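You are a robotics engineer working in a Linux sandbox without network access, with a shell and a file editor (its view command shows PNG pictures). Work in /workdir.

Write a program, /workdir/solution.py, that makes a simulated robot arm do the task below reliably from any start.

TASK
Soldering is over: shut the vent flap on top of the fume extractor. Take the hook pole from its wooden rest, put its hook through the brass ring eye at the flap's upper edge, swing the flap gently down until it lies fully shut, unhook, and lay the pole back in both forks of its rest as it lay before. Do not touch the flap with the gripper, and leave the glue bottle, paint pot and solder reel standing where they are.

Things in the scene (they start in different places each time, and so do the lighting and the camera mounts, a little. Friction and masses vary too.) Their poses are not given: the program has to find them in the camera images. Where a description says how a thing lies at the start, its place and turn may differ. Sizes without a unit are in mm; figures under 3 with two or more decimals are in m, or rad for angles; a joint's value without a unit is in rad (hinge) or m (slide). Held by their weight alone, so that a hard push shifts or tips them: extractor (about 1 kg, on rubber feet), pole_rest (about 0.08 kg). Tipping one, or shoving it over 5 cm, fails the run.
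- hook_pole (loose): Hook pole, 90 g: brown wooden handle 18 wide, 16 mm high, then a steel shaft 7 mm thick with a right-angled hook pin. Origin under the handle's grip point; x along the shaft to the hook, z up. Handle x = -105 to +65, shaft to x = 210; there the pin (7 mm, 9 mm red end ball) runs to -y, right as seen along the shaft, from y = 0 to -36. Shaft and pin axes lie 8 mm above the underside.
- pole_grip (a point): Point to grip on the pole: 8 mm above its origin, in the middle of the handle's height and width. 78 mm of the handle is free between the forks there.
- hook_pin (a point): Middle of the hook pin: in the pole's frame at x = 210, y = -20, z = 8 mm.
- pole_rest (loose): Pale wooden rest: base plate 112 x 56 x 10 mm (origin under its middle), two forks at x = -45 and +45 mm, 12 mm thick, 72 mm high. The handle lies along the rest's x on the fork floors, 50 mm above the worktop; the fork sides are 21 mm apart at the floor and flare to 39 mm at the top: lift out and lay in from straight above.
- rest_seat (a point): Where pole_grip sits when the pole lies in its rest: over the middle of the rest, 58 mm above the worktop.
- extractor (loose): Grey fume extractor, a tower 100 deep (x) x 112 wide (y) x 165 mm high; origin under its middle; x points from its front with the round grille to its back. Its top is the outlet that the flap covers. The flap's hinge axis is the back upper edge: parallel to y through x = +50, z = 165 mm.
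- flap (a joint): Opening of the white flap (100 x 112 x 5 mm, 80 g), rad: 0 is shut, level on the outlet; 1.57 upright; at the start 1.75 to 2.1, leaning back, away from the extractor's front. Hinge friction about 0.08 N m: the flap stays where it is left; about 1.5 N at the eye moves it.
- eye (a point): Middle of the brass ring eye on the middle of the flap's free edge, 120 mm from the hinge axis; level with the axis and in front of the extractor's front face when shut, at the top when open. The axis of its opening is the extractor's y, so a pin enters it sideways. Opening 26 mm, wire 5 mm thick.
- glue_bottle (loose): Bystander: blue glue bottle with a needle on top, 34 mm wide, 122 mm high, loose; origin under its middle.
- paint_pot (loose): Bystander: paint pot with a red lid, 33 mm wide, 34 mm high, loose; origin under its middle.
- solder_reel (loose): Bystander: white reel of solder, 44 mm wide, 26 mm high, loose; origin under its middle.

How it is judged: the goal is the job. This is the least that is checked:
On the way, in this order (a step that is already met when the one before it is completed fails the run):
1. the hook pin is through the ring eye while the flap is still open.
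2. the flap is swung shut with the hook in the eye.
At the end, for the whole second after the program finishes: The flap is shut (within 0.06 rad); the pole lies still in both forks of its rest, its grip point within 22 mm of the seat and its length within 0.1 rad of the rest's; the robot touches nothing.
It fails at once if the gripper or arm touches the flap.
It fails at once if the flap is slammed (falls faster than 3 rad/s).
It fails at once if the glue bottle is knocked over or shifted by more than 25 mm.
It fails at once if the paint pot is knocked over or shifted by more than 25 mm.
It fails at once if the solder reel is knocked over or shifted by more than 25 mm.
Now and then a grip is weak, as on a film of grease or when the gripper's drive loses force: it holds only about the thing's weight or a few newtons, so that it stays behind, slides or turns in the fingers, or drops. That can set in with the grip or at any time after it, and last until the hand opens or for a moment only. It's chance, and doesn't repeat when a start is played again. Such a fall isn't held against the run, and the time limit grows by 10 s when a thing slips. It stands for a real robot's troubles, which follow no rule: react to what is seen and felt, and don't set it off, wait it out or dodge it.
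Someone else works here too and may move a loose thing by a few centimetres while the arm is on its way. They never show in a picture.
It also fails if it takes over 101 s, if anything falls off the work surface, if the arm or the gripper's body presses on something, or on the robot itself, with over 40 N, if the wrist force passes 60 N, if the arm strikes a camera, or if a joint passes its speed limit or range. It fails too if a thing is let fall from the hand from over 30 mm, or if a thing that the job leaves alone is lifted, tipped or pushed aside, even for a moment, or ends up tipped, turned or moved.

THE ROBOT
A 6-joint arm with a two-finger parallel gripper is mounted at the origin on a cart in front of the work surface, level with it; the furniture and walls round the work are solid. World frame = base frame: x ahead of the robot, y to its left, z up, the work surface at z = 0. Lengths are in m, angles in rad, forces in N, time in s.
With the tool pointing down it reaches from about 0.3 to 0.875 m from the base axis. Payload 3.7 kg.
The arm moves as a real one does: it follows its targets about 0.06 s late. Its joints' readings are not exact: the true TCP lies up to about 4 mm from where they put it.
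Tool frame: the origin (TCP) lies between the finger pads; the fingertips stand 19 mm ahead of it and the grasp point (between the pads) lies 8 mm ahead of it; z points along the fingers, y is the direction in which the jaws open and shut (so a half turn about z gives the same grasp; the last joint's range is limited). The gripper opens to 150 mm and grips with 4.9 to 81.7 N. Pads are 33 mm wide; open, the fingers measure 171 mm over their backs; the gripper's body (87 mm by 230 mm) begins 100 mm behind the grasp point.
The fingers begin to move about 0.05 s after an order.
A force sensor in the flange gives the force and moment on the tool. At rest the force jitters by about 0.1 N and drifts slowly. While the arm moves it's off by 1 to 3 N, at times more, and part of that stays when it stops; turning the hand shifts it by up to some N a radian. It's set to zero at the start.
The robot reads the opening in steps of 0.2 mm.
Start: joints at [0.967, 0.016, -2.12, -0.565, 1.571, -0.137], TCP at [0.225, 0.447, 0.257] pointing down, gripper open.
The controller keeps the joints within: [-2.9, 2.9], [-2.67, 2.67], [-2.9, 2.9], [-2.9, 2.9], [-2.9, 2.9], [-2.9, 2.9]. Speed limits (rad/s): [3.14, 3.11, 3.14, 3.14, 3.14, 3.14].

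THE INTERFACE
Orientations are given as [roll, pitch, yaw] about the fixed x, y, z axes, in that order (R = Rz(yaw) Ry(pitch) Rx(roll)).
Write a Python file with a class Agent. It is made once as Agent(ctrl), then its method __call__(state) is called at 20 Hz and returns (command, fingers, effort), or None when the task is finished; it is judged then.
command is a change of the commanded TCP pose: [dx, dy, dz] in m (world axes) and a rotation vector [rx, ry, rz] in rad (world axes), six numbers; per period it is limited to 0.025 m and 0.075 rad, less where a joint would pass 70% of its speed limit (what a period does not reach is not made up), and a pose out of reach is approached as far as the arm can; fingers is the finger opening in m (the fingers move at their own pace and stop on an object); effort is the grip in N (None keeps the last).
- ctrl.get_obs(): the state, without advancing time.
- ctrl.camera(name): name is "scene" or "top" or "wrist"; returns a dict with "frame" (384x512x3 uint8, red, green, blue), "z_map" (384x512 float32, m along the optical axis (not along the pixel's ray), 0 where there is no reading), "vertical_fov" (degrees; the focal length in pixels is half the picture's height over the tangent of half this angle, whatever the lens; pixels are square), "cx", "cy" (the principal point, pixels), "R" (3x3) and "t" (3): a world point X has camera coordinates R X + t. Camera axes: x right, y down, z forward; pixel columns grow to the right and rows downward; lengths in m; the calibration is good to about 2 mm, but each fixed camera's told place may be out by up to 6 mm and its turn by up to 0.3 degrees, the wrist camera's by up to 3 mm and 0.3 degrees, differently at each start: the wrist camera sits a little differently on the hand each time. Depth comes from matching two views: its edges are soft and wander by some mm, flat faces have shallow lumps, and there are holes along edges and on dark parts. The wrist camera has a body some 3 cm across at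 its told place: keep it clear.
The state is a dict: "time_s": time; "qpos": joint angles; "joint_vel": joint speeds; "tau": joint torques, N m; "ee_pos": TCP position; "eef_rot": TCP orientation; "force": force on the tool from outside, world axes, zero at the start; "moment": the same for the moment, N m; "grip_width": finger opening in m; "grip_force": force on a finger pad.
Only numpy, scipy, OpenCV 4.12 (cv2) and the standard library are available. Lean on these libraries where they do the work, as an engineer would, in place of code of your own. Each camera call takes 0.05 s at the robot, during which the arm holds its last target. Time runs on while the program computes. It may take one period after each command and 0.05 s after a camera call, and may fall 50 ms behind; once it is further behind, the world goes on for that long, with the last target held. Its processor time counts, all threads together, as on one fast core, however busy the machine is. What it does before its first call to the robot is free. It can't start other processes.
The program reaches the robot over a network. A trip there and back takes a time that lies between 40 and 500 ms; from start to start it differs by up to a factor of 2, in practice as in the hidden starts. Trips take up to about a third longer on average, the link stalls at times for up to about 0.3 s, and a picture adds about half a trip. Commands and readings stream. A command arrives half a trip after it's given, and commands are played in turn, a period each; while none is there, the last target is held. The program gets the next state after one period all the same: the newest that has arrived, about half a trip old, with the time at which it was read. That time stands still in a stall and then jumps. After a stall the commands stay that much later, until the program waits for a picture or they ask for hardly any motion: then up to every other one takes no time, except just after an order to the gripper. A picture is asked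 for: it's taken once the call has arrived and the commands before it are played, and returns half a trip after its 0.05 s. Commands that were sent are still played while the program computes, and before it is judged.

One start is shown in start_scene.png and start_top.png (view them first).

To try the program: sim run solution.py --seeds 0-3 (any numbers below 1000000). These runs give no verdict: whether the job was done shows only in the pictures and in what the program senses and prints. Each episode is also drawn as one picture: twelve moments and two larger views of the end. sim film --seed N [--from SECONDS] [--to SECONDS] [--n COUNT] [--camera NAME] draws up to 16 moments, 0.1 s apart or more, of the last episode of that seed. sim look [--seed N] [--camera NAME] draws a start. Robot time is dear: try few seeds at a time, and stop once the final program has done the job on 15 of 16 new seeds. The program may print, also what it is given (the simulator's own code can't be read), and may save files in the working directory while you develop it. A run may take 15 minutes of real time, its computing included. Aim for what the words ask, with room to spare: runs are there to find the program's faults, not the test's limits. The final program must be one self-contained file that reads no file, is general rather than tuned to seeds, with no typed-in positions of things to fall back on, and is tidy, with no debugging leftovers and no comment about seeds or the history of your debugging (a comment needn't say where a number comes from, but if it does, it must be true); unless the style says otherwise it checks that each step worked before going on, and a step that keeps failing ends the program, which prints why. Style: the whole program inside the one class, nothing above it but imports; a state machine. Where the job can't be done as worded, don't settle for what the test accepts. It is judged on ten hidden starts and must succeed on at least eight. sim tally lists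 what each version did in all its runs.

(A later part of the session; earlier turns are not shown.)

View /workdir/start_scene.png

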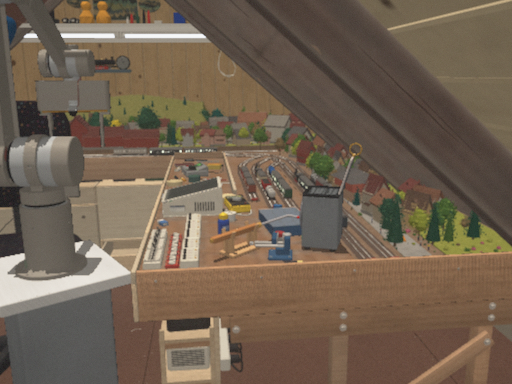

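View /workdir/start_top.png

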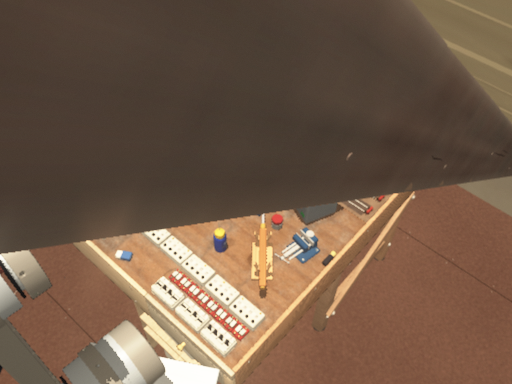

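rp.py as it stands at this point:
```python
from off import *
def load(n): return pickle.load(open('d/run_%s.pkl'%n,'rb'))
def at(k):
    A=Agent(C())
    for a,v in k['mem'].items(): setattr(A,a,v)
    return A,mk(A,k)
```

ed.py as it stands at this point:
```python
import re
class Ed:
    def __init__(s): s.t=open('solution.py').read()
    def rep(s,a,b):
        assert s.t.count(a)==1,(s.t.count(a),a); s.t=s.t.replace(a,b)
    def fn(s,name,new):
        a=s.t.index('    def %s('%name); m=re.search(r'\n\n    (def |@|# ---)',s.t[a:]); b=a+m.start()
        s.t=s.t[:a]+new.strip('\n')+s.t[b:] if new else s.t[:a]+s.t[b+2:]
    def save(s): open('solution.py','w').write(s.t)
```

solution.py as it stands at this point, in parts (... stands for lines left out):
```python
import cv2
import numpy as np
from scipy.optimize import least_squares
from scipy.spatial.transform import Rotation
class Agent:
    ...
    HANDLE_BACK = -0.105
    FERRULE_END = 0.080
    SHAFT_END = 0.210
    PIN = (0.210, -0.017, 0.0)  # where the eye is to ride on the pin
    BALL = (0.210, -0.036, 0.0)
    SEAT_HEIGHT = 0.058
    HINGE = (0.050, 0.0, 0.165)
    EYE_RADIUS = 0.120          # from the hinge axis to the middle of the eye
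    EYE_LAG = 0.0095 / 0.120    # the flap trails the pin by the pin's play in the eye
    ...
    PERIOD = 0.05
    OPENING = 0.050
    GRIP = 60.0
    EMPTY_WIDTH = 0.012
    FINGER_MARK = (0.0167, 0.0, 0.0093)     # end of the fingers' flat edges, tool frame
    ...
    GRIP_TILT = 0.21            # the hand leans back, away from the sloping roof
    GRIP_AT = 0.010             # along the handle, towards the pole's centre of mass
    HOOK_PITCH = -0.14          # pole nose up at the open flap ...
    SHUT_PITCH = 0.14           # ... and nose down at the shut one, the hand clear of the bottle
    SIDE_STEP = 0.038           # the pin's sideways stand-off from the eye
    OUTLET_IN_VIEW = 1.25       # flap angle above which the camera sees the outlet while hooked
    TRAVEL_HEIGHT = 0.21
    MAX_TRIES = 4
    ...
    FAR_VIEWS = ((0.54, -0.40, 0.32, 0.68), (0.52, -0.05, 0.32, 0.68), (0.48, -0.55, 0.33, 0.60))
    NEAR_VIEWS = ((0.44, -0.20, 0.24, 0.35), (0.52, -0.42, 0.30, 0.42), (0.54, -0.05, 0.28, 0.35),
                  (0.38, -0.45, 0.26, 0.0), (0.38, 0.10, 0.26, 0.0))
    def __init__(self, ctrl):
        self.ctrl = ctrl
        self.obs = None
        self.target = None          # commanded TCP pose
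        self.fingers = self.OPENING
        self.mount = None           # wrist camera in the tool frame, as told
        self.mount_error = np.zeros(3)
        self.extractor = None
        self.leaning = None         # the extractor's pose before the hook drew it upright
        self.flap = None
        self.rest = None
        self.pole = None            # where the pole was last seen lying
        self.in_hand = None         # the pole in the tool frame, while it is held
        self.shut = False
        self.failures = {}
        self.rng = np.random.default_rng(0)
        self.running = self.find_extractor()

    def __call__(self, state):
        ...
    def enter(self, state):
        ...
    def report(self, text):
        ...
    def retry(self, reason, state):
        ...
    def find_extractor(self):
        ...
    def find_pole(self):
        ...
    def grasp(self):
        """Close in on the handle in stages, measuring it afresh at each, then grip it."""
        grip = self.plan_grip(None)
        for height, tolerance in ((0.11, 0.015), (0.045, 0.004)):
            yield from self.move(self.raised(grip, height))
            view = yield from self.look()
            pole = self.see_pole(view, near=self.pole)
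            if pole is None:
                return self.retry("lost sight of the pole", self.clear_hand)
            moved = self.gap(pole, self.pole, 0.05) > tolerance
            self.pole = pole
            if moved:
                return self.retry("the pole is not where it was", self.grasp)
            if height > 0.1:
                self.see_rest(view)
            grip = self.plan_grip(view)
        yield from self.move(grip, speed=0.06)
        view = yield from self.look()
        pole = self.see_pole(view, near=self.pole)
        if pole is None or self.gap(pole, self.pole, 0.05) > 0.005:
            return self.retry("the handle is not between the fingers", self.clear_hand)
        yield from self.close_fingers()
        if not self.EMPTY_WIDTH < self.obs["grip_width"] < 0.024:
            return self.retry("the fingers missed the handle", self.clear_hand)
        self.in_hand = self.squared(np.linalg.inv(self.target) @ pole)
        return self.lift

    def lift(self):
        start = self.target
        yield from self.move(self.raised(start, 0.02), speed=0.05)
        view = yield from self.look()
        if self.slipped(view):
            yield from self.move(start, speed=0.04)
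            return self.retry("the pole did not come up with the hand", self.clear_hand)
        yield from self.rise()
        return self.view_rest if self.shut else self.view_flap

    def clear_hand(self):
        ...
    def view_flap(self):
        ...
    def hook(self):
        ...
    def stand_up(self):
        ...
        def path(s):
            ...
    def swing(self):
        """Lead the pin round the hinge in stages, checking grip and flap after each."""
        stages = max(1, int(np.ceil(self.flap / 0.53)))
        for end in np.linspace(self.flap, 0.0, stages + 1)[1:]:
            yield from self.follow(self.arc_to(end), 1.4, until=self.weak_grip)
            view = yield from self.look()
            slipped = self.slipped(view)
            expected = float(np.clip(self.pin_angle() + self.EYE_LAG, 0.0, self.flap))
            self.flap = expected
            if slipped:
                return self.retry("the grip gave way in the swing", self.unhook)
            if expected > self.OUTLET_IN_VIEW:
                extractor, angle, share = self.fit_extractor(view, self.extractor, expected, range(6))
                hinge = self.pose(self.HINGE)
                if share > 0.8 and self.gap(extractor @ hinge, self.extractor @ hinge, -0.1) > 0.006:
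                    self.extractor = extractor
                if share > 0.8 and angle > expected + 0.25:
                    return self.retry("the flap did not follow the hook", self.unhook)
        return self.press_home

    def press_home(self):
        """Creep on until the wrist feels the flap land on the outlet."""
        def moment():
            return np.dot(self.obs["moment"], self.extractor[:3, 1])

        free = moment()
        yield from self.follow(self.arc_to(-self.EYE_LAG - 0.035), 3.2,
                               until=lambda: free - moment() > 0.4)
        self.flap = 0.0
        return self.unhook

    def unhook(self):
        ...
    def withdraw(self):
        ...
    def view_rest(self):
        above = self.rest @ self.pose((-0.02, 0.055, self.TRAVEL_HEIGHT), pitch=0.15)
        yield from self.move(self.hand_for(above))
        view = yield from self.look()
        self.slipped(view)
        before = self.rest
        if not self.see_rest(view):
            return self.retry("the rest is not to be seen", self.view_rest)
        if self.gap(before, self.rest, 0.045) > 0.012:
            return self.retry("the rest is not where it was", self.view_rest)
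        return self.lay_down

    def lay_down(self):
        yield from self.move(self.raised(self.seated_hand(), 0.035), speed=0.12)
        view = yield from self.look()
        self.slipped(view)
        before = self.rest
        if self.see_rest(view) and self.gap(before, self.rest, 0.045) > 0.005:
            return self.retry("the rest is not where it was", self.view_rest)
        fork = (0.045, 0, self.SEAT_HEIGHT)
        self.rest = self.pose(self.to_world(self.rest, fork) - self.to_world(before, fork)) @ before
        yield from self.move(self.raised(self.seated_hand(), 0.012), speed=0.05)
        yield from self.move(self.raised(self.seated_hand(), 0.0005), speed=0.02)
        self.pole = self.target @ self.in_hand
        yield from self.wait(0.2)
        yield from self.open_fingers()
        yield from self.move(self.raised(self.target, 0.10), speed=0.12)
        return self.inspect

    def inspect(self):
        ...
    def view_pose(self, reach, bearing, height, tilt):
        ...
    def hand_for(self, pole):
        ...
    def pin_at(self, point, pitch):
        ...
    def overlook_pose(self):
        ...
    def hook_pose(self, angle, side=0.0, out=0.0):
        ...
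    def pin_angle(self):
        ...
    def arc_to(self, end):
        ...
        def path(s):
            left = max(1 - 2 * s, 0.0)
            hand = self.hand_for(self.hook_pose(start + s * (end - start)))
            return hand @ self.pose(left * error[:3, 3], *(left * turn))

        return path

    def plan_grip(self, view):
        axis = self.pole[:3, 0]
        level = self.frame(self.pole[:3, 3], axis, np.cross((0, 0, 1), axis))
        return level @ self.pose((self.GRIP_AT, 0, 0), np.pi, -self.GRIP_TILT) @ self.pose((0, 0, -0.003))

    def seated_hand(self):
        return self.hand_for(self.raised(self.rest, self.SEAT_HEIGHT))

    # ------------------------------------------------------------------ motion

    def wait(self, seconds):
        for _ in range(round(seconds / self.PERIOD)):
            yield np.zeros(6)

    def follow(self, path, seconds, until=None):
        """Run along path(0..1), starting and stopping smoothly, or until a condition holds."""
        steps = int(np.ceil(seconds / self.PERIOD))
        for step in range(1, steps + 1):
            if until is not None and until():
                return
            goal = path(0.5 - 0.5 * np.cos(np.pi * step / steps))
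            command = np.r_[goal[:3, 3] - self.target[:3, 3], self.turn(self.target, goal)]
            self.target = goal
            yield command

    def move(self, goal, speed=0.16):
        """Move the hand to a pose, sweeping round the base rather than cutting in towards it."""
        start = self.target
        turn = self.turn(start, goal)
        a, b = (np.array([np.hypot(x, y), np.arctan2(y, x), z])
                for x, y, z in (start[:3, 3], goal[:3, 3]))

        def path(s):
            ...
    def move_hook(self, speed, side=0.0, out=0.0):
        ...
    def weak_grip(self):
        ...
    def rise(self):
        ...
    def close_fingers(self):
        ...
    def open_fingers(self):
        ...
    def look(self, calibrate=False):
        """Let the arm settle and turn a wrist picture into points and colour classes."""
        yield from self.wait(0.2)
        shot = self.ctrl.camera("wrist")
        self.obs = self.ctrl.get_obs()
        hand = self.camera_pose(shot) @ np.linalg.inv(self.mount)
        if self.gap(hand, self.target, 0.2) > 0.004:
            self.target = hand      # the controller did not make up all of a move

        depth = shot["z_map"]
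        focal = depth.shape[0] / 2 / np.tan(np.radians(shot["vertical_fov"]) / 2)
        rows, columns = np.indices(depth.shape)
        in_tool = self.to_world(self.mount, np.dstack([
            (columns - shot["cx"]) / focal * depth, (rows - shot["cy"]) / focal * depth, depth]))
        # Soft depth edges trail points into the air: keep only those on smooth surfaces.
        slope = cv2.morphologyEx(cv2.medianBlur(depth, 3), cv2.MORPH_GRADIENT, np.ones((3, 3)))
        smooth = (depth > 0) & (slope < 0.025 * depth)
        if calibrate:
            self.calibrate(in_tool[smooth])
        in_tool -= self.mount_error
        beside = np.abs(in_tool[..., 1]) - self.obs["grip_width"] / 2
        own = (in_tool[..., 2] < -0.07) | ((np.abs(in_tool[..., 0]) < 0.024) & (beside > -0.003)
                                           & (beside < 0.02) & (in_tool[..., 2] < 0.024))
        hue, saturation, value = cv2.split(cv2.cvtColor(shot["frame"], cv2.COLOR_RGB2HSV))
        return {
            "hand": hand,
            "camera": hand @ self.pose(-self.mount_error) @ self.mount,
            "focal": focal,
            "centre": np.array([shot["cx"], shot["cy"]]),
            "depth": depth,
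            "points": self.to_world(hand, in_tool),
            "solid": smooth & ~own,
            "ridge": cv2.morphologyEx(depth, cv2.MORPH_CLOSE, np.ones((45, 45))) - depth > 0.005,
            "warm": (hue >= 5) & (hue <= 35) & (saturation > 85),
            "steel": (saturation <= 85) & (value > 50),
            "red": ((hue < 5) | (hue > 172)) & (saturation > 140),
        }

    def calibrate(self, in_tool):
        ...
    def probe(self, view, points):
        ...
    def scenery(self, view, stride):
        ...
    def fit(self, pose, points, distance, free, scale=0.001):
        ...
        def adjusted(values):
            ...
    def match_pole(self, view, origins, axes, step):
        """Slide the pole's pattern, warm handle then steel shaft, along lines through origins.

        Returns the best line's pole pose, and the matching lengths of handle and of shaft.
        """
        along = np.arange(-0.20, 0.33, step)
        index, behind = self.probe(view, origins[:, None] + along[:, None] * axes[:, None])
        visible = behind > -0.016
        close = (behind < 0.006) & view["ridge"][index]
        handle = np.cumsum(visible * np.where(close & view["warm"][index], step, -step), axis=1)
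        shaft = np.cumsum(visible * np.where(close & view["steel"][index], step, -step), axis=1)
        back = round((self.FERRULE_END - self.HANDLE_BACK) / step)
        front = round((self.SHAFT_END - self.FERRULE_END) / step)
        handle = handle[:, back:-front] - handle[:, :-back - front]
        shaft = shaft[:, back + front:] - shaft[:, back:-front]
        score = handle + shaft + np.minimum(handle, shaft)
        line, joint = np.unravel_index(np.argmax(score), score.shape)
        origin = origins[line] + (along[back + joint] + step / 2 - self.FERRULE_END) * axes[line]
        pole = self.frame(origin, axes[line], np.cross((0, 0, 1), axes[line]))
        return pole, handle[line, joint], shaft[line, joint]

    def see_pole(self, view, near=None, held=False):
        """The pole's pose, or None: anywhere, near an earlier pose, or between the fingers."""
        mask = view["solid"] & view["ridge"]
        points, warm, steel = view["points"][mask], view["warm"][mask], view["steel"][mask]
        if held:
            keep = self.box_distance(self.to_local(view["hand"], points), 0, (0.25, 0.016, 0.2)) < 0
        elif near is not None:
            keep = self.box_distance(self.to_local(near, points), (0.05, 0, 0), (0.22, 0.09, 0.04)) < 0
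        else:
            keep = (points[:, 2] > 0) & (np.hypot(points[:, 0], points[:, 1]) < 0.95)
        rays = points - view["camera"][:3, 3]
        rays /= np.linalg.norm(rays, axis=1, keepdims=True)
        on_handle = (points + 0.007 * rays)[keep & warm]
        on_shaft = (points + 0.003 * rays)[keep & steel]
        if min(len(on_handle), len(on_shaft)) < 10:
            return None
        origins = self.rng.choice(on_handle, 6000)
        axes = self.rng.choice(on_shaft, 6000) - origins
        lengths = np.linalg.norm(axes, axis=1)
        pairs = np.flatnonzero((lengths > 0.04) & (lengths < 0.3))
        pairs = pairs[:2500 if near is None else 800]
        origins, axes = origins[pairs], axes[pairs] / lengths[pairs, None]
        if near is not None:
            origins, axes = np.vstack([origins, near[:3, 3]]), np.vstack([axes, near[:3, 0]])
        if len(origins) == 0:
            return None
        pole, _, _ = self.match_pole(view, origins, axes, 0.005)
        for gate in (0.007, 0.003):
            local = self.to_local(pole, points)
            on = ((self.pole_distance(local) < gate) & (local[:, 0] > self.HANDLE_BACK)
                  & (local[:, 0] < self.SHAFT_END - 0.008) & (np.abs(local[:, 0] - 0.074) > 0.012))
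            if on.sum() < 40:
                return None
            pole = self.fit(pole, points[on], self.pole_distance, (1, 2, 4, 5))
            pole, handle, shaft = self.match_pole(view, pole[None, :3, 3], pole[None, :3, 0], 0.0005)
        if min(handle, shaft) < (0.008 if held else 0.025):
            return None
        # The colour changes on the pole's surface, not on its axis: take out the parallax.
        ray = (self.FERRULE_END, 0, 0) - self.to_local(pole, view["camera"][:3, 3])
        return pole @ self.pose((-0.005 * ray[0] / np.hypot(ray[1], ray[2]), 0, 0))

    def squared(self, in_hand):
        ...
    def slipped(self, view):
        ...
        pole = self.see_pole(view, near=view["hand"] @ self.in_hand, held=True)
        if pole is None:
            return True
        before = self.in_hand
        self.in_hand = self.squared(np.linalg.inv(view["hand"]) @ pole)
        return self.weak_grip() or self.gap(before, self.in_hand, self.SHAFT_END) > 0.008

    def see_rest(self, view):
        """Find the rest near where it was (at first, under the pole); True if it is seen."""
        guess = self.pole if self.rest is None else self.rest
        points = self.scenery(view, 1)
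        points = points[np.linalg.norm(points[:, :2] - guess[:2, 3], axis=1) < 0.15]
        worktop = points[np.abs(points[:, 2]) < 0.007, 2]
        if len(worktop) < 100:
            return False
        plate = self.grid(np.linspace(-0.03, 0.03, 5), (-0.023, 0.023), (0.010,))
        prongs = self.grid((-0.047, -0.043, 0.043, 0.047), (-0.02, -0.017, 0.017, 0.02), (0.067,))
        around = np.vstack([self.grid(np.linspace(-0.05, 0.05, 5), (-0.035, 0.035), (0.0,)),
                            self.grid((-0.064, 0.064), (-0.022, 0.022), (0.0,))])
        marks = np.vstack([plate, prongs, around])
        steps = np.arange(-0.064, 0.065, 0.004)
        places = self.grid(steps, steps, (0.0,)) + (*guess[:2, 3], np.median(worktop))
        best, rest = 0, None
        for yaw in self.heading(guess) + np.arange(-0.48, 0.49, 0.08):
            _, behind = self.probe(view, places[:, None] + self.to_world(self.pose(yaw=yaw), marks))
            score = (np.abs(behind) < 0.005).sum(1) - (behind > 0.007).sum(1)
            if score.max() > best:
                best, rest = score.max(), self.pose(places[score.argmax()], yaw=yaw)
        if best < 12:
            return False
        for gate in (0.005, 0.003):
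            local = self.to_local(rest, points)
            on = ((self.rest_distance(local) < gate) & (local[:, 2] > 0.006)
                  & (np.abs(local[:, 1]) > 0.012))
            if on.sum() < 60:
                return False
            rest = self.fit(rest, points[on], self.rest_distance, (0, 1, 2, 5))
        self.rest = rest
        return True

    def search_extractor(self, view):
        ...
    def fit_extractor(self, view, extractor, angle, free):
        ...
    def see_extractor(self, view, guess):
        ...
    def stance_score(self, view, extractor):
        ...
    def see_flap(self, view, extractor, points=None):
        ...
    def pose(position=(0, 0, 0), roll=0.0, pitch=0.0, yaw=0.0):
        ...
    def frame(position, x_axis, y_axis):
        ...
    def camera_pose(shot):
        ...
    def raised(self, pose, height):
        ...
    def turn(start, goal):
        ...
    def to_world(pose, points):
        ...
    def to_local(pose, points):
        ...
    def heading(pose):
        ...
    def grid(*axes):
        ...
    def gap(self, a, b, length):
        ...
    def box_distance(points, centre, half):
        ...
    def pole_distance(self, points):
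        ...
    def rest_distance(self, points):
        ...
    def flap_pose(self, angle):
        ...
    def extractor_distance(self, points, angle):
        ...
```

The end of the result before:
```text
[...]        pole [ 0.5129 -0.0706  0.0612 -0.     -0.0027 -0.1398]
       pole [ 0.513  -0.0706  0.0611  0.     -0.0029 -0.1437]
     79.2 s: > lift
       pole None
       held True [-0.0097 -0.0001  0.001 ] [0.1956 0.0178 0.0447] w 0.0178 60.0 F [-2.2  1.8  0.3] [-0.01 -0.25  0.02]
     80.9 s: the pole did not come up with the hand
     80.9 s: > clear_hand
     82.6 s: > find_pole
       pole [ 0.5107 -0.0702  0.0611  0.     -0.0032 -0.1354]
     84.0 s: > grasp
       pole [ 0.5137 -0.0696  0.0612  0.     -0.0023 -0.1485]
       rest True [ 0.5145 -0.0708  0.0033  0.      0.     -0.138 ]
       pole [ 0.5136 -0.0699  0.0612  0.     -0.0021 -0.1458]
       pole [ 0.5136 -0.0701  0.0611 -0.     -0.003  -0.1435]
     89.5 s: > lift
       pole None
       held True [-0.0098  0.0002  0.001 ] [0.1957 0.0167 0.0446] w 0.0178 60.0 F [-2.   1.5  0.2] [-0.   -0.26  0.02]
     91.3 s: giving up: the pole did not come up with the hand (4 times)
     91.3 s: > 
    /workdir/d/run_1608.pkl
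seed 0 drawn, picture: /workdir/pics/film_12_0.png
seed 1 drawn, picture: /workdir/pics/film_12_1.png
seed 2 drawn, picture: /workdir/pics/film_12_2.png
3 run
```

```bash
cd /workdir; python3 -c "
from rp import *
o=[]
for n in (76651,1608):
  D,L=load(n);A,v=at(D[6])
  g=lambda m:np.dstack([m.astype('u1')*255]*3)
  o.append(np.hstack([D[6]['frame'][...,::-1],np.dstack([v['ridge'],v['solid'],v['depth']==0]).astype('u1')*255,np.dstack([v['steel'],v['warm'],v['warm']]).astype('u1')*255]))
cv2.imwrite('o.png',np.vstack(o))
D,L=load(76651)
for st,n,T in L:
    if 10.5<st['time_s']<13.8: print(round(st['time_s'],2),n,st['ee_pos'],T[2,3].round(4),st['force'].round(1),round(st['grip_width'],4))
"
```

View /workdir/o.png

```text
10.52 grasp [ 0.4958 -0.108   0.0647] 0.0651 [ 7.  -6.3  2.2] 0.0499
10.57 grasp [ 0.4958 -0.108   0.0647] 0.0651 [ 6.8 -6.6  2.2] 0.0499
10.62 grasp [ 0.4958 -0.108   0.0648] 0.0651 [ 6.9 -6.3  2.4] 0.0493
10.68 grasp [ 0.4958 -0.108   0.0648] 0.0651 [ 6.9 -6.3  2.3] 0.0427
10.72 grasp [ 0.4958 -0.108   0.0648] 0.0651 [ 6.8 -6.6  2.1] 0.0349
10.78 grasp [ 0.4958 -0.108   0.0648] 0.0651 [ 7.1 -6.2  2.2] 0.0265
10.82 grasp [ 0.4958 -0.1081  0.0648] 0.0651 [ 5.5 -9.2  2.9] 0.018
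10.88 grasp [ 0.4958 -0.108   0.0648] 0.0651 [ 7.  -6.2  2.7] 0.0178
10.93 grasp [ 0.4958 -0.1081  0.0648] 0.0651 [ 6.8 -6.1  2.4] 0.0178
10.97 grasp [ 0.4958 -0.1081  0.0648] 0.0651 [ 7.  -6.5  2.7] 0.0178
11.02 grasp [ 0.4958 -0.108   0.0648] 0.0651 [ 7.  -6.2  2.5] 0.0178
11.06 grasp [ 0.4958 -0.1081  0.0648] 0.0651 [ 7.1 -6.5  2.5] 0.0178
11.11 grasp [ 0.4958 -0.1081  0.0648] 0.0651 [ 6.7 -6.1  2.6] 0.0178
11.15 lift [ 0.4958 -0.108   0.0648] 0.0657 [ 7.  -6.2  2.4] 0.0178
11.2 lift [ 0.4958 -0.108   0.0648] 0.0674 [ 7.1 -6.2  2.7] 0.0178
11.25 lift [ 0.4958 -0.108   0.0648] 0.0701 [ 7.  -6.3  2.5] 0.0178
11.32 lift [ 0.4958 -0.1081  0.0648] 0.0733 [ 6.8 -6.1  2.6] 0.0178
11.38 lift [ 0.4958 -0.1081  0.0648] 0.0768 [ 6.9 -6.5  2.4] 0.0178
11.43 lift [ 0.4958 -0.108   0.0648] 0.0801 [ 7.  -5.8  2.7] 0.0178
11.48 lift [ 0.4958 -0.108   0.0648] 0.0827 [ 6.9 -6.1  2.5] 0.0178
11.52 lift [ 0.4958 -0.1081  0.0648] 0.0845 [ 6.9 -6.1  2.7] 0.0178
11.56 lift [ 0.4958 -0.108   0.0648] 0.0851 [ 6.9 -6.4  2.8] 0.0178
11.61 lift [ 0.4958 -0.1081  0.0648] 0.0851 [ 6.5 -6.3  0.8] 0.0178
11.64 lift [ 0.4957 -0.108   0.065 ] 0.0851 [ 6.6 -6.5  1.4] 0.0178
11.68 lift [ 0.4955 -0.108   0.0654] 0.0851 [ 6.8 -6.9  0.6] 0.0178
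11.72 lift [ 0.4952 -0.1078  0.0668] 0.0851 [ 7.3 -6.6  0.4] 0.0178
11.82 lift [ 0.495  -0.1077  0.0732] 0.0847 [ 6.4 -6.5  0.4] 0.0178
12.48 lift [ 0.4957 -0.108   0.0847] 0.0835 [ 6.8 -5.8  0.8] 0.0178
12.53 lift [ 0.4957 -0.108   0.0847] 0.0816 [ 6.8 -5.7  0.8] 0.0178
12.58 lift [ 0.4957 -0.108   0.0847] 0.0792 [ 6.9 -5.9  0.7] 0.0178
12.63 lift [ 0.4957 -0.108   0.0847] 0.0765 [ 6.7 -5.8  1. ] 0.0178
12.65 lift [ 0.4957 -0.108   0.0847] 0.0737 [ 6.9 -5.9  0.8] 0.0178
12.7 lift [ 0.4957 -0.108   0.0847] 0.0709 [ 7.  -5.7  0.6] 0.0178
12.75 lift [ 0.4957 -0.108   0.0847] 0.0685 [ 6.6 -6.   0.8] 0.0178
12.82 lift [ 0.4957 -0.108   0.0847] 0.0667 [ 6.8 -6.   0.7] 0.0178
12.87 lift [ 0.4956 -0.108   0.0843] 0.0655 [ 6.6 -6.2  1. ] 0.0178
12.92 lift [ 0.4957 -0.108   0.0837] 0.0651 [ 6.6 -6.4  0.8] 0.0178
12.97 clear_hand [ 0.4961 -0.1082  0.0826] 0.0651 [ 7.2 -6.6  2. ] 0.0178
13.02 clear_hand [ 0.4964 -0.1083  0.0805] 0.0651 [ 7.6 -6.9  1.1] 0.0178
13.08 clear_hand [ 0.4964 -0.1083  0.0766] 0.0651 [ 7.8 -5.9  1.8] 0.0178
13.13 clear_hand [ 0.4961 -0.1082  0.0733] 0.0651 [ 6.8 -6.3  1.5] 0.0178
13.18 clear_hand [ 0.4958 -0.1081  0.0706] 0.0651 [ 6.8 -6.   1.2] 0.0178
13.22 clear_hand [ 0.4955 -0.108   0.0676] 0.0651 [ 6.7 -6.7  0.7] 0.0178
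13.28 clear_hand [ 0.4952 -0.1078  0.0651] 0.0651 [ 6.6 -6.7 -0.1] 0.0178
13.33 clear_hand [ 0.4957 -0.1079  0.0648] 0.0651 [ 4.9 -6.1  5.5] 0.0178
13.38 clear_hand [ 0.496  -0.108   0.0647] 0.0651 [ 4.5 -5.5  8.5] 0.0178
13.42 clear_hand [ 0.496  -0.108   0.0647] 0.0651 [ 4.8 -4.9  7.3] 0.018
13.47 clear_hand [ 0.496  -0.108   0.0647] 0.0651 [ 6.4 -6.1  2.1] 0.0226
13.52 clear_hand [ 0.496  -0.108   0.0647] 0.0651 [ 6.3 -5.8  2.2] 0.0299
13.56 clear_hand [ 0.496  -0.108   0.0647] 0.0658 [ 6.2 -6.2  2.2] 0.0369
13.61 clear_hand [ 0.496  -0.108   0.0647] 0.0678 [ 6.4 -6.   2.3] 0.0449
13.68 clear_hand [ 0.496  -0.108   0.0647] 0.0711 [ 6.3 -6.   2.2] 0.0488
13.72 clear_hand [ 0.4959 -0.108   0.0647] 0.0756 [ 6.  -6.3  2.2] 0.0495
13.78 clear_hand [ 0.4958 -0.1079  0.0646] 0.0813 [ 6.5 -6.2  2.2] 0.0499
```

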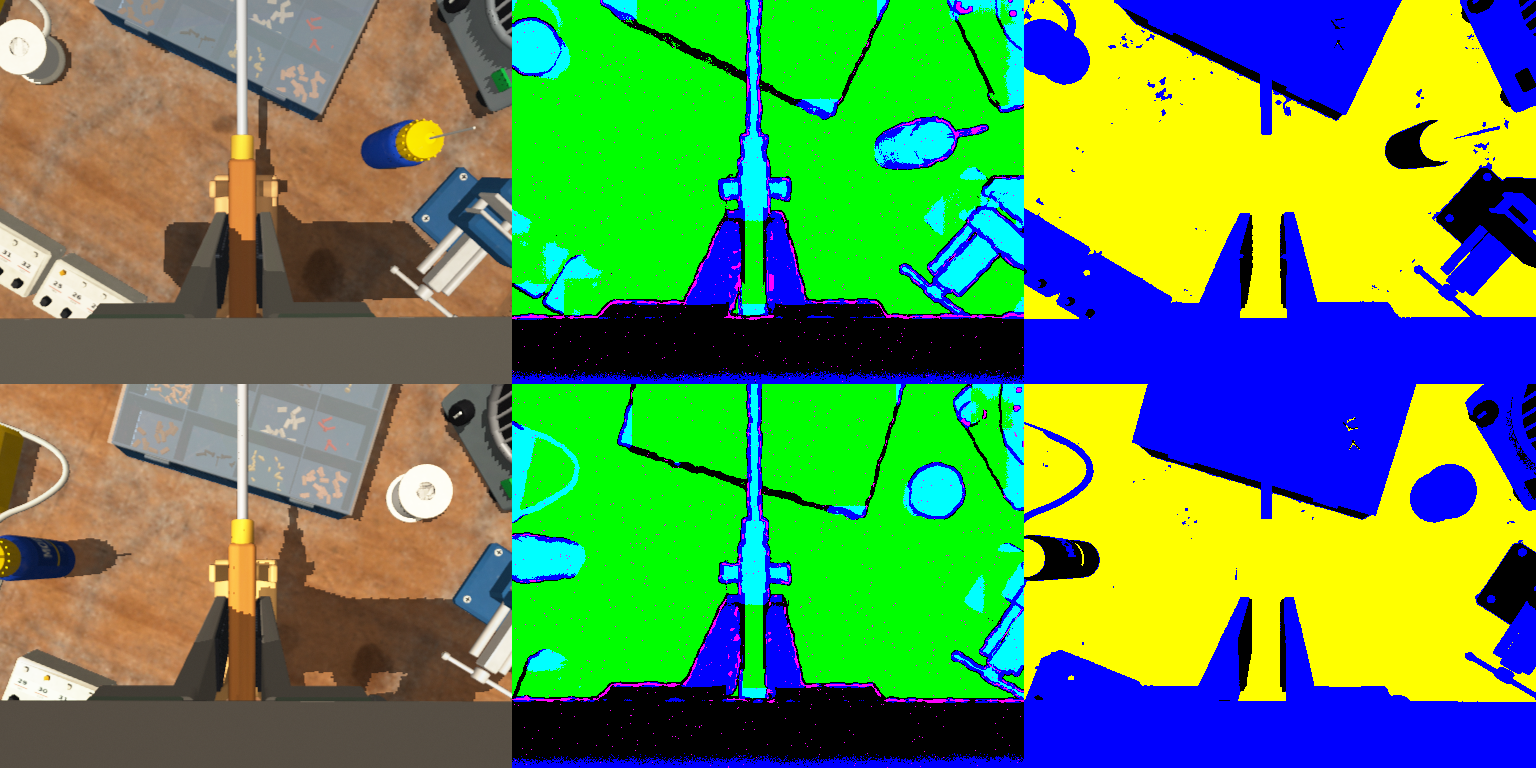

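```bash
cd /workdir; python3 - <<'E'
from ed import *
e=Ed()
e.rep('''        close = (behind < 0.006) & view["ridge"][index]
        handle = np.cumsum(visible * np.where(close & view["warm"][index], step, -step), axis=1)
        shaft = np.cumsum(visible * np.where(close & view["steel"][index], step, -step), axis=1)
''','''        handle, shaft = (
            step * np.cumsum(visible * np.where((behind < 0.006) & view[colour][index],
                                                view["ridge"][index], -1.0), axis=1)
            for colour in ("warm", "steel"))
''')
e.rep('''        mask = view["solid"] & view["ridge"]
''','''        if held:    # between the fingers the handle does not stand out as a ridge
            view = {**view, "ridge": view["ridge"] | view["warm"]}
        mask = view["solid"] & view["ridge"]
''')
e.rep('''            pole = self.fit(pole, points[on], self.pole_distance, (1, 2, 4, 5))
            pole, handle, shaft = self.match_pole(view, pole[None, :3, 3], pole[None, :3, 0], 0.0005)
''','''            pole = self.fit(pole, points[on], self.pole_distance, (1, 2, 4, 5))
            # The flat top leaves the sideways position open: centre it on the seen strip.
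            origin, axis = pole[:3, 3], pole[:3, 0]
            across = np.cross(axis, origin - view["camera"][:3, 3])
            across /= np.linalg.norm(across)
            skew, shift = np.polyfit((points[on] - origin) @ axis, (points[on] - origin) @ across, 1)
            origin, axis = origin + shift * across, (axis + skew * across) / np.hypot(1, skew)
            pole, handle, shaft = self.match_pole(view, origin[None], axis[None], 0.0005)
''')
e.rep("self.move(start, speed=0.04)","self.move(self.raised(start, 0.001), speed=0.03)")
e.rep("self.seated_hand(), 0.0005)","self.seated_hand(), 0.001)")
e.rep("def see_rest(self, view):","def see_rest(self, view, turned=True):")
e.rep("np.arange(-0.48, 0.49, 0.08):","(np.arange(-0.48, 0.49, 0.08) if turned else np.zeros(1)):")
e.rep("self.rest_distance, (0, 1, 2, 5))","self.rest_distance, (0, 1, 2, 5) if turned else (0, 1, 2))")
e.rep('''        if self.see_rest(view) and self.gap(before, self.rest, 0.045) > 0.005:
            return self.retry("the rest is not where it was", self.view_rest)
        fork = (0.045, 0, self.SEAT_HEIGHT)
        self.rest = self.pose(self.to_world(self.rest, fork) - self.to_world(before, fork)) @ before
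''','''        if self.see_rest(view, turned=False) and self.gap(before, self.rest, 0.045) > 0.005:
            yield from self.rise()
            return self.retry("the rest is not where it was", self.view_rest)
''')
e.rep('''        yield from self.move(self.raised(self.seated_hand(), 0.035), speed=0.12)
''','''        yield from self.move(self.raised(self.seated_hand(), 0.10))
        yield from self.move(self.raised(self.seated_hand(), 0.035), speed=0.11)
''')
e.rep("np.linspace(self.flap, 0.0, stages + 1)","np.linspace(self.flap, -0.015, stages + 1)")
e.rep('''        yield from self.follow(self.arc_to(-self.EYE_LAG - 0.035), 3.2,
                               until=lambda: free - moment() > 0.4)
''','''        yield from self.follow(self.arc_to(-self.EYE_LAG - 0.04), 3.2, eased=False,
                               until=lambda: free - moment() > 0.4 or self.weak_grip())
''')
e.rep("def follow(self, path, seconds, until=None):","def follow(self, path, seconds, until=None, eased=True):")
e.rep("Run along path(0..1), starting and stopping smoothly, or until a condition holds.","Run along path(0..1) to its end, or until a condition holds.")
e.rep("path(0.5 - 0.5 * np.cos(np.pi * step / steps))","path(0.5 - 0.5 * np.cos(np.pi * step / steps) if eased else step / steps)")
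e.fn('plan_grip','''
    def plan_grip(self, view):
        """The hand pose on the handle, nearest its balance point, that is clear of other things."""
        axis = self.pole[:3, 0]
        points = self.scenery(view, 2)
        points = points[np.linalg.norm(points[:, :2] - self.pole[:2, 3], axis=1) < 0.22]
        points = points[np.linalg.norm(self.to_local(self.pole, points)[:, 1:], axis=1) > 0.015]
        if self.rest is not None:
            prongs = self.grid((-0.05, -0.04, 0.04, 0.05), (-0.02, 0.02), np.linspace(0.05, 0.07, 5))
            points = np.vstack([points, self.to_world(self.rest, prongs)])
        # Leaning the hand back folds the elbow, which has little room close to the base.
        most = np.interp(np.hypot(*self.pole[:2, 3]), (0.36, 0.45, 0.55), (0.0, self.GRIP_TILT, 0.7))
        tilt = np.clip(np.arcsin(axis[2]) + self.GRIP_TILT, -0.2, most)
        options = []
        for along, depth, lean in self.grid(np.arange(-0.085, 0.046, 0.005),
                                            (0.003, 0.009, 0.014), (0.0, self.GRIP_TILT)):
            hand = self.pose(self.to_world(self.pole, (along, 0, 0)), np.pi, lean - tilt,
                             self.heading(self.pole)) @ self.pose((0, 0, -depth))
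            x, y, z = self.to_local(hand, points).T
            fingers = (np.abs(x) < 0.021) & (np.abs(y) < self.OPENING / 2 + 0.014) & (z < 0.020)
            body = (np.abs(x) < 0.05) & (np.abs(y) < 0.125) & (z < -0.07)
            tips = self.to_world(hand, ((-0.0165, 0, 0.019), (0.0165, 0, 0.019)))
            blocked = min(np.sum(fingers | body), 200) + 200 * (tips[:, 2].min() < 0.003)
            cost = abs(along - self.GRIP_AT) + depth + 0.05 * lean + 0.01 * blocked
            options.append((cost, hand))
        return min(options, key=lambda option: option[0])[1]
''')
e.fn('seated_hand','''
    def seated_hand(self):
        """The hand pose that lays the pole in the forks.

        A pole that has slid in the fingers is laid off centre, so that they miss the forks.
        """
        along = self.to_local(self.in_hand, (0, 0, 0))[0]
        fingers = np.clip(along, -0.014, 0.014) if along > -0.026 else min(along, -0.074)
        return self.hand_over_rest(self.pose((fingers - along, 0, self.SEAT_HEIGHT)))

    def hand_over_rest(self, pole):
        """The hand for a pole pose in the rest's frame, tilted no more than the arm allows."""
        hand = self.hand_for(self.rest @ pole)
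        tilt = np.arcsin(hand[2, 0])
        return hand @ self.pose(pitch=np.clip(tilt, -0.35, 0.42) - tilt)
''')
e.rep('''        above = self.rest @ self.pose((-0.02, 0.055, self.TRAVEL_HEIGHT), pitch=0.15)
        yield from self.move(self.hand_for(above))
''','''        """Carry the pole to above and beside the rest, where it hides none of it."""
        above = self.pose((-0.02, 0.055, self.TRAVEL_HEIGHT), pitch=0.15)
        yield from self.move(self.hand_over_rest(above))
''')
e.rep("        grip = self.plan_grip(None)\n","        grip = self.plan_grip(self.view)\n")
e.rep("        self.shut = False\n","        self.view = None            # the latest wrist picture\n        self.shut = False\n")
e.rep("        return {\n","        self.view = {\n")
e.rep('''(saturation > 140),
        }
''','''(saturation > 140),
        }
        return self.view
''')
e.save()
E
python3 -c "
from rp import *
for n in (76651,91576,1608):
  D,L=load(n)
  for i,k in enumerate(D[2:],2):
    A,v=at(k)
    if A.in_hand is not None:
        r=A.slipped(v);print(n,i,k['name'],r,A.in_hand[:3,3],A.to_world(A.in_hand,A.PIN), (A.see_rest(v,False),s(A.rest)) if k['name']=='lay_down' else '')
    elif i<11:
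        A.pole=A.see_pole(v,A.pole);t=time.time();g=A.plan_grip(v);print('   ',s(A.pole),s(np.linalg.inv(A.pole)@g),round(time.time()-t,3))
"
```

```text
    [ 0.4832 -0.1072  0.0619 -0.     -0.0016  0.0261] [ 0.0094  0.      0.0029  3.1416 -0.21    0.    ] 0.024
    [ 0.4863 -0.1075  0.0621  0.     -0.0014  0.0222] [ 0.0094  0.      0.0029  3.1416 -0.21    0.    ] 0.029
    [ 0.4854 -0.1082  0.0621 -0.     -0.0017  0.0224] [ 0.0094  0.      0.0029  3.1416 -0.21    0.    ] 0.035
    [ 0.486  -0.1084  0.0621 -0.     -0.0024  0.0234] [ 0.0094  0.      0.0029  3.1416 -0.21    0.    ] 0.041
76651 6 lift False [-0.0103 -0.0005  0.0005] [0.1951 0.0167 0.044 ] 
    [ 0.4831 -0.1067  0.0619  0.     -0.002   0.0272] [ 0.0094  0.      0.0029  3.1416 -0.21    0.    ] 0.024
    [ 0.4862 -0.1074  0.0621  0.     -0.0019  0.024 ] [ 0.0094  0.      0.0029  3.1416 -0.21    0.    ] 0.028
    [ 0.4855 -0.1075  0.0621  0.     -0.0022  0.0237] [ 0.0094  0.      0.0029  3.1416 -0.21    0.    ] 0.035
    [ 0.486  -0.108   0.0621  0.     -0.0023  0.0236] [ 0.0094  0.      0.0029  3.1416 -0.21    0.    ] 0.04
76651 11 lift False [-0.0106 -0.0006  0.0004] [0.1948 0.0168 0.0441] 
76651 16 lift False [-0.0104 -0.0004  0.0007] [0.1951 0.0165 0.0442] 
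76651 21 lift False [-0.0097 -0.0006  0.0006] [0.1957 0.0164 0.0443] 
    [ 0.4924 -0.0966  0.061   0.      0.0007 -0.2662] [ 0.0094  0.      0.0029  3.1416 -0.21    0.    ] 0.024
    [ 0.4944 -0.0976  0.0618  0.     -0.0007 -0.2658] [ 0.0094  0.      0.0029  3.1416 -0.21    0.    ] 0.028
    [ 0.4949 -0.0978  0.0625  0.     -0.0006 -0.2658] [ 0.0094  0.      0.0029  3.1416 -0.21    0.    ] 0.035
    [ 0.4952 -0.0977  0.0629  0.     -0.0016 -0.2674] [ 0.0094 -0.      0.0029  3.1416 -0.21    0.    ] 0.042
91576 6 lift False [-0.0094 -0.0006 -0.    ] [0.196  0.0165 0.0435] 
    [ 0.4945 -0.0964  0.0609  0.     -0.0001 -0.2593] [ 0.0094 -0.      0.0029  3.1416 -0.21    0.    ] 0.024
    [ 0.4953 -0.0969  0.0618  0.     -0.0006 -0.2659] [ 0.0094 -0.      0.0029  3.1416 -0.21    0.    ] 0.029
    [ 0.4952 -0.0972  0.0625  0.     -0.0009 -0.2621] [ 0.0094  0.      0.0029  3.1416 -0.21    0.    ] 0.036
    [ 0.4952 -0.0971  0.0629  0.     -0.0013 -0.2643] [ 0.0094  0.      0.0029  3.1416 -0.21    0.    ] 0.041
91576 11 lift True [-0.0145 -0.0011  0.021 ] [0.1908 0.0168 0.0652] 
91576 16 lift False [-0.0095 -0.0005  0.0001] [0.1959 0.0164 0.0439] 
91576 21 lift False [-0.0093 -0.0008  0.0001] [0.1961 0.0164 0.0438] 
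    [ 0.5109 -0.07    0.0612  0.     -0.0021 -0.1422] [ 0.0094  0.      0.0029  3.1416 -0.21    0.    ] 0.025
    [ 0.5127 -0.0701  0.0612  0.     -0.0024 -0.1412] [ 0.0094 -0.      0.0029  3.1416 -0.21    0.    ] 0.029
    [ 0.513  -0.0704  0.0611  0.     -0.003  -0.14  ] [ 0.0094  0.      0.0029  3.1416 -0.21    0.    ] 0.038
    [ 0.5131 -0.0702  0.0611  0.     -0.0026 -0.1415] [ 0.0094  0.      0.0029  3.1416 -0.21    0.    ] 0.044
1608 6 lift False [-0.0098 -0.0004  0.0005] [0.1956 0.0171 0.0441] 
    [ 0.5115 -0.0698  0.0612 -0.     -0.0023 -0.1447] [ 0.0094  0.      0.0029  3.1416 -0.21    0.    ] 0.025
    [ 0.5131 -0.0702  0.0612  0.     -0.0022 -0.1399] [ 0.0094  0.      0.0029  3.1416 -0.21    0.    ] 0.027
    [ 0.5134 -0.0705  0.0612  0.     -0.0025 -0.1393] [ 0.0094  0.      0.0029  3.1416 -0.21    0.    ] 0.036
    [ 0.5137 -0.0701  0.0611 -0.     -0.0029 -0.1397] [ 0.0094 -0.      0.0029  3.1416 -0.21    0.    ] 0.045
1608 11 lift False [-0.0099 -0.0004  0.0005] [0.1955 0.017  0.044 ] 
1608 12 view_flap False [-0.0101 -0.0004  0.0004] [0.1953 0.0173 0.044 ] 
1608 13 hook False [-0.0096 -0.0004  0.0006] [0.1957 0.0176 0.044 ] 
1608 14 swing False [-0.0097 -0.0004  0.0005] [0.1957 0.0173 0.0441] 
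1608 15 withdraw False [-0.0098 -0.0004  0.0005] [0.1956 0.017  0.0441] 
1608 16 view_rest False [-0.0098 -0.0004  0.0005] [0.1956 0.0172 0.044 ] 
1608 17 lay_down False [-0.0099 -0.0004  0.0005] [0.1955 0.0173 0.044 ] (True, array([ 0.5127, -0.0706,  0.0034,  0.    ,  0.    , -0.138 ]))
1608 22 lift False [-0.0103 -0.0005  0.0009] [0.1951 0.0172 0.0447] 
1608 27 lift False [-0.0101 -0.0005  0.0009] [0.1952 0.0171 0.0448] 
1608 28 view_flap False [-0.0103 -0.0004  0.0009] [0.195  0.0169 0.0447] 
1608 29 view_rest False [-0.01   -0.0005  0.0009] [0.1953 0.0169 0.0448] 
1608 30 lay_down False [-0.0099 -0.0004  0.001 ] [0.1954 0.0169 0.0449] (True, array([ 0.5132, -0.0706,  0.0036,  0.    ,  0.    , -0.1422]))
1608 35 lift False [-0.01   -0.0005  0.001 ] [0.1953 0.0171 0.0447] 
1608 40 lift False [-0.0101 -0.0004  0.001 ] [0.1953 0.0165 0.0447]
```

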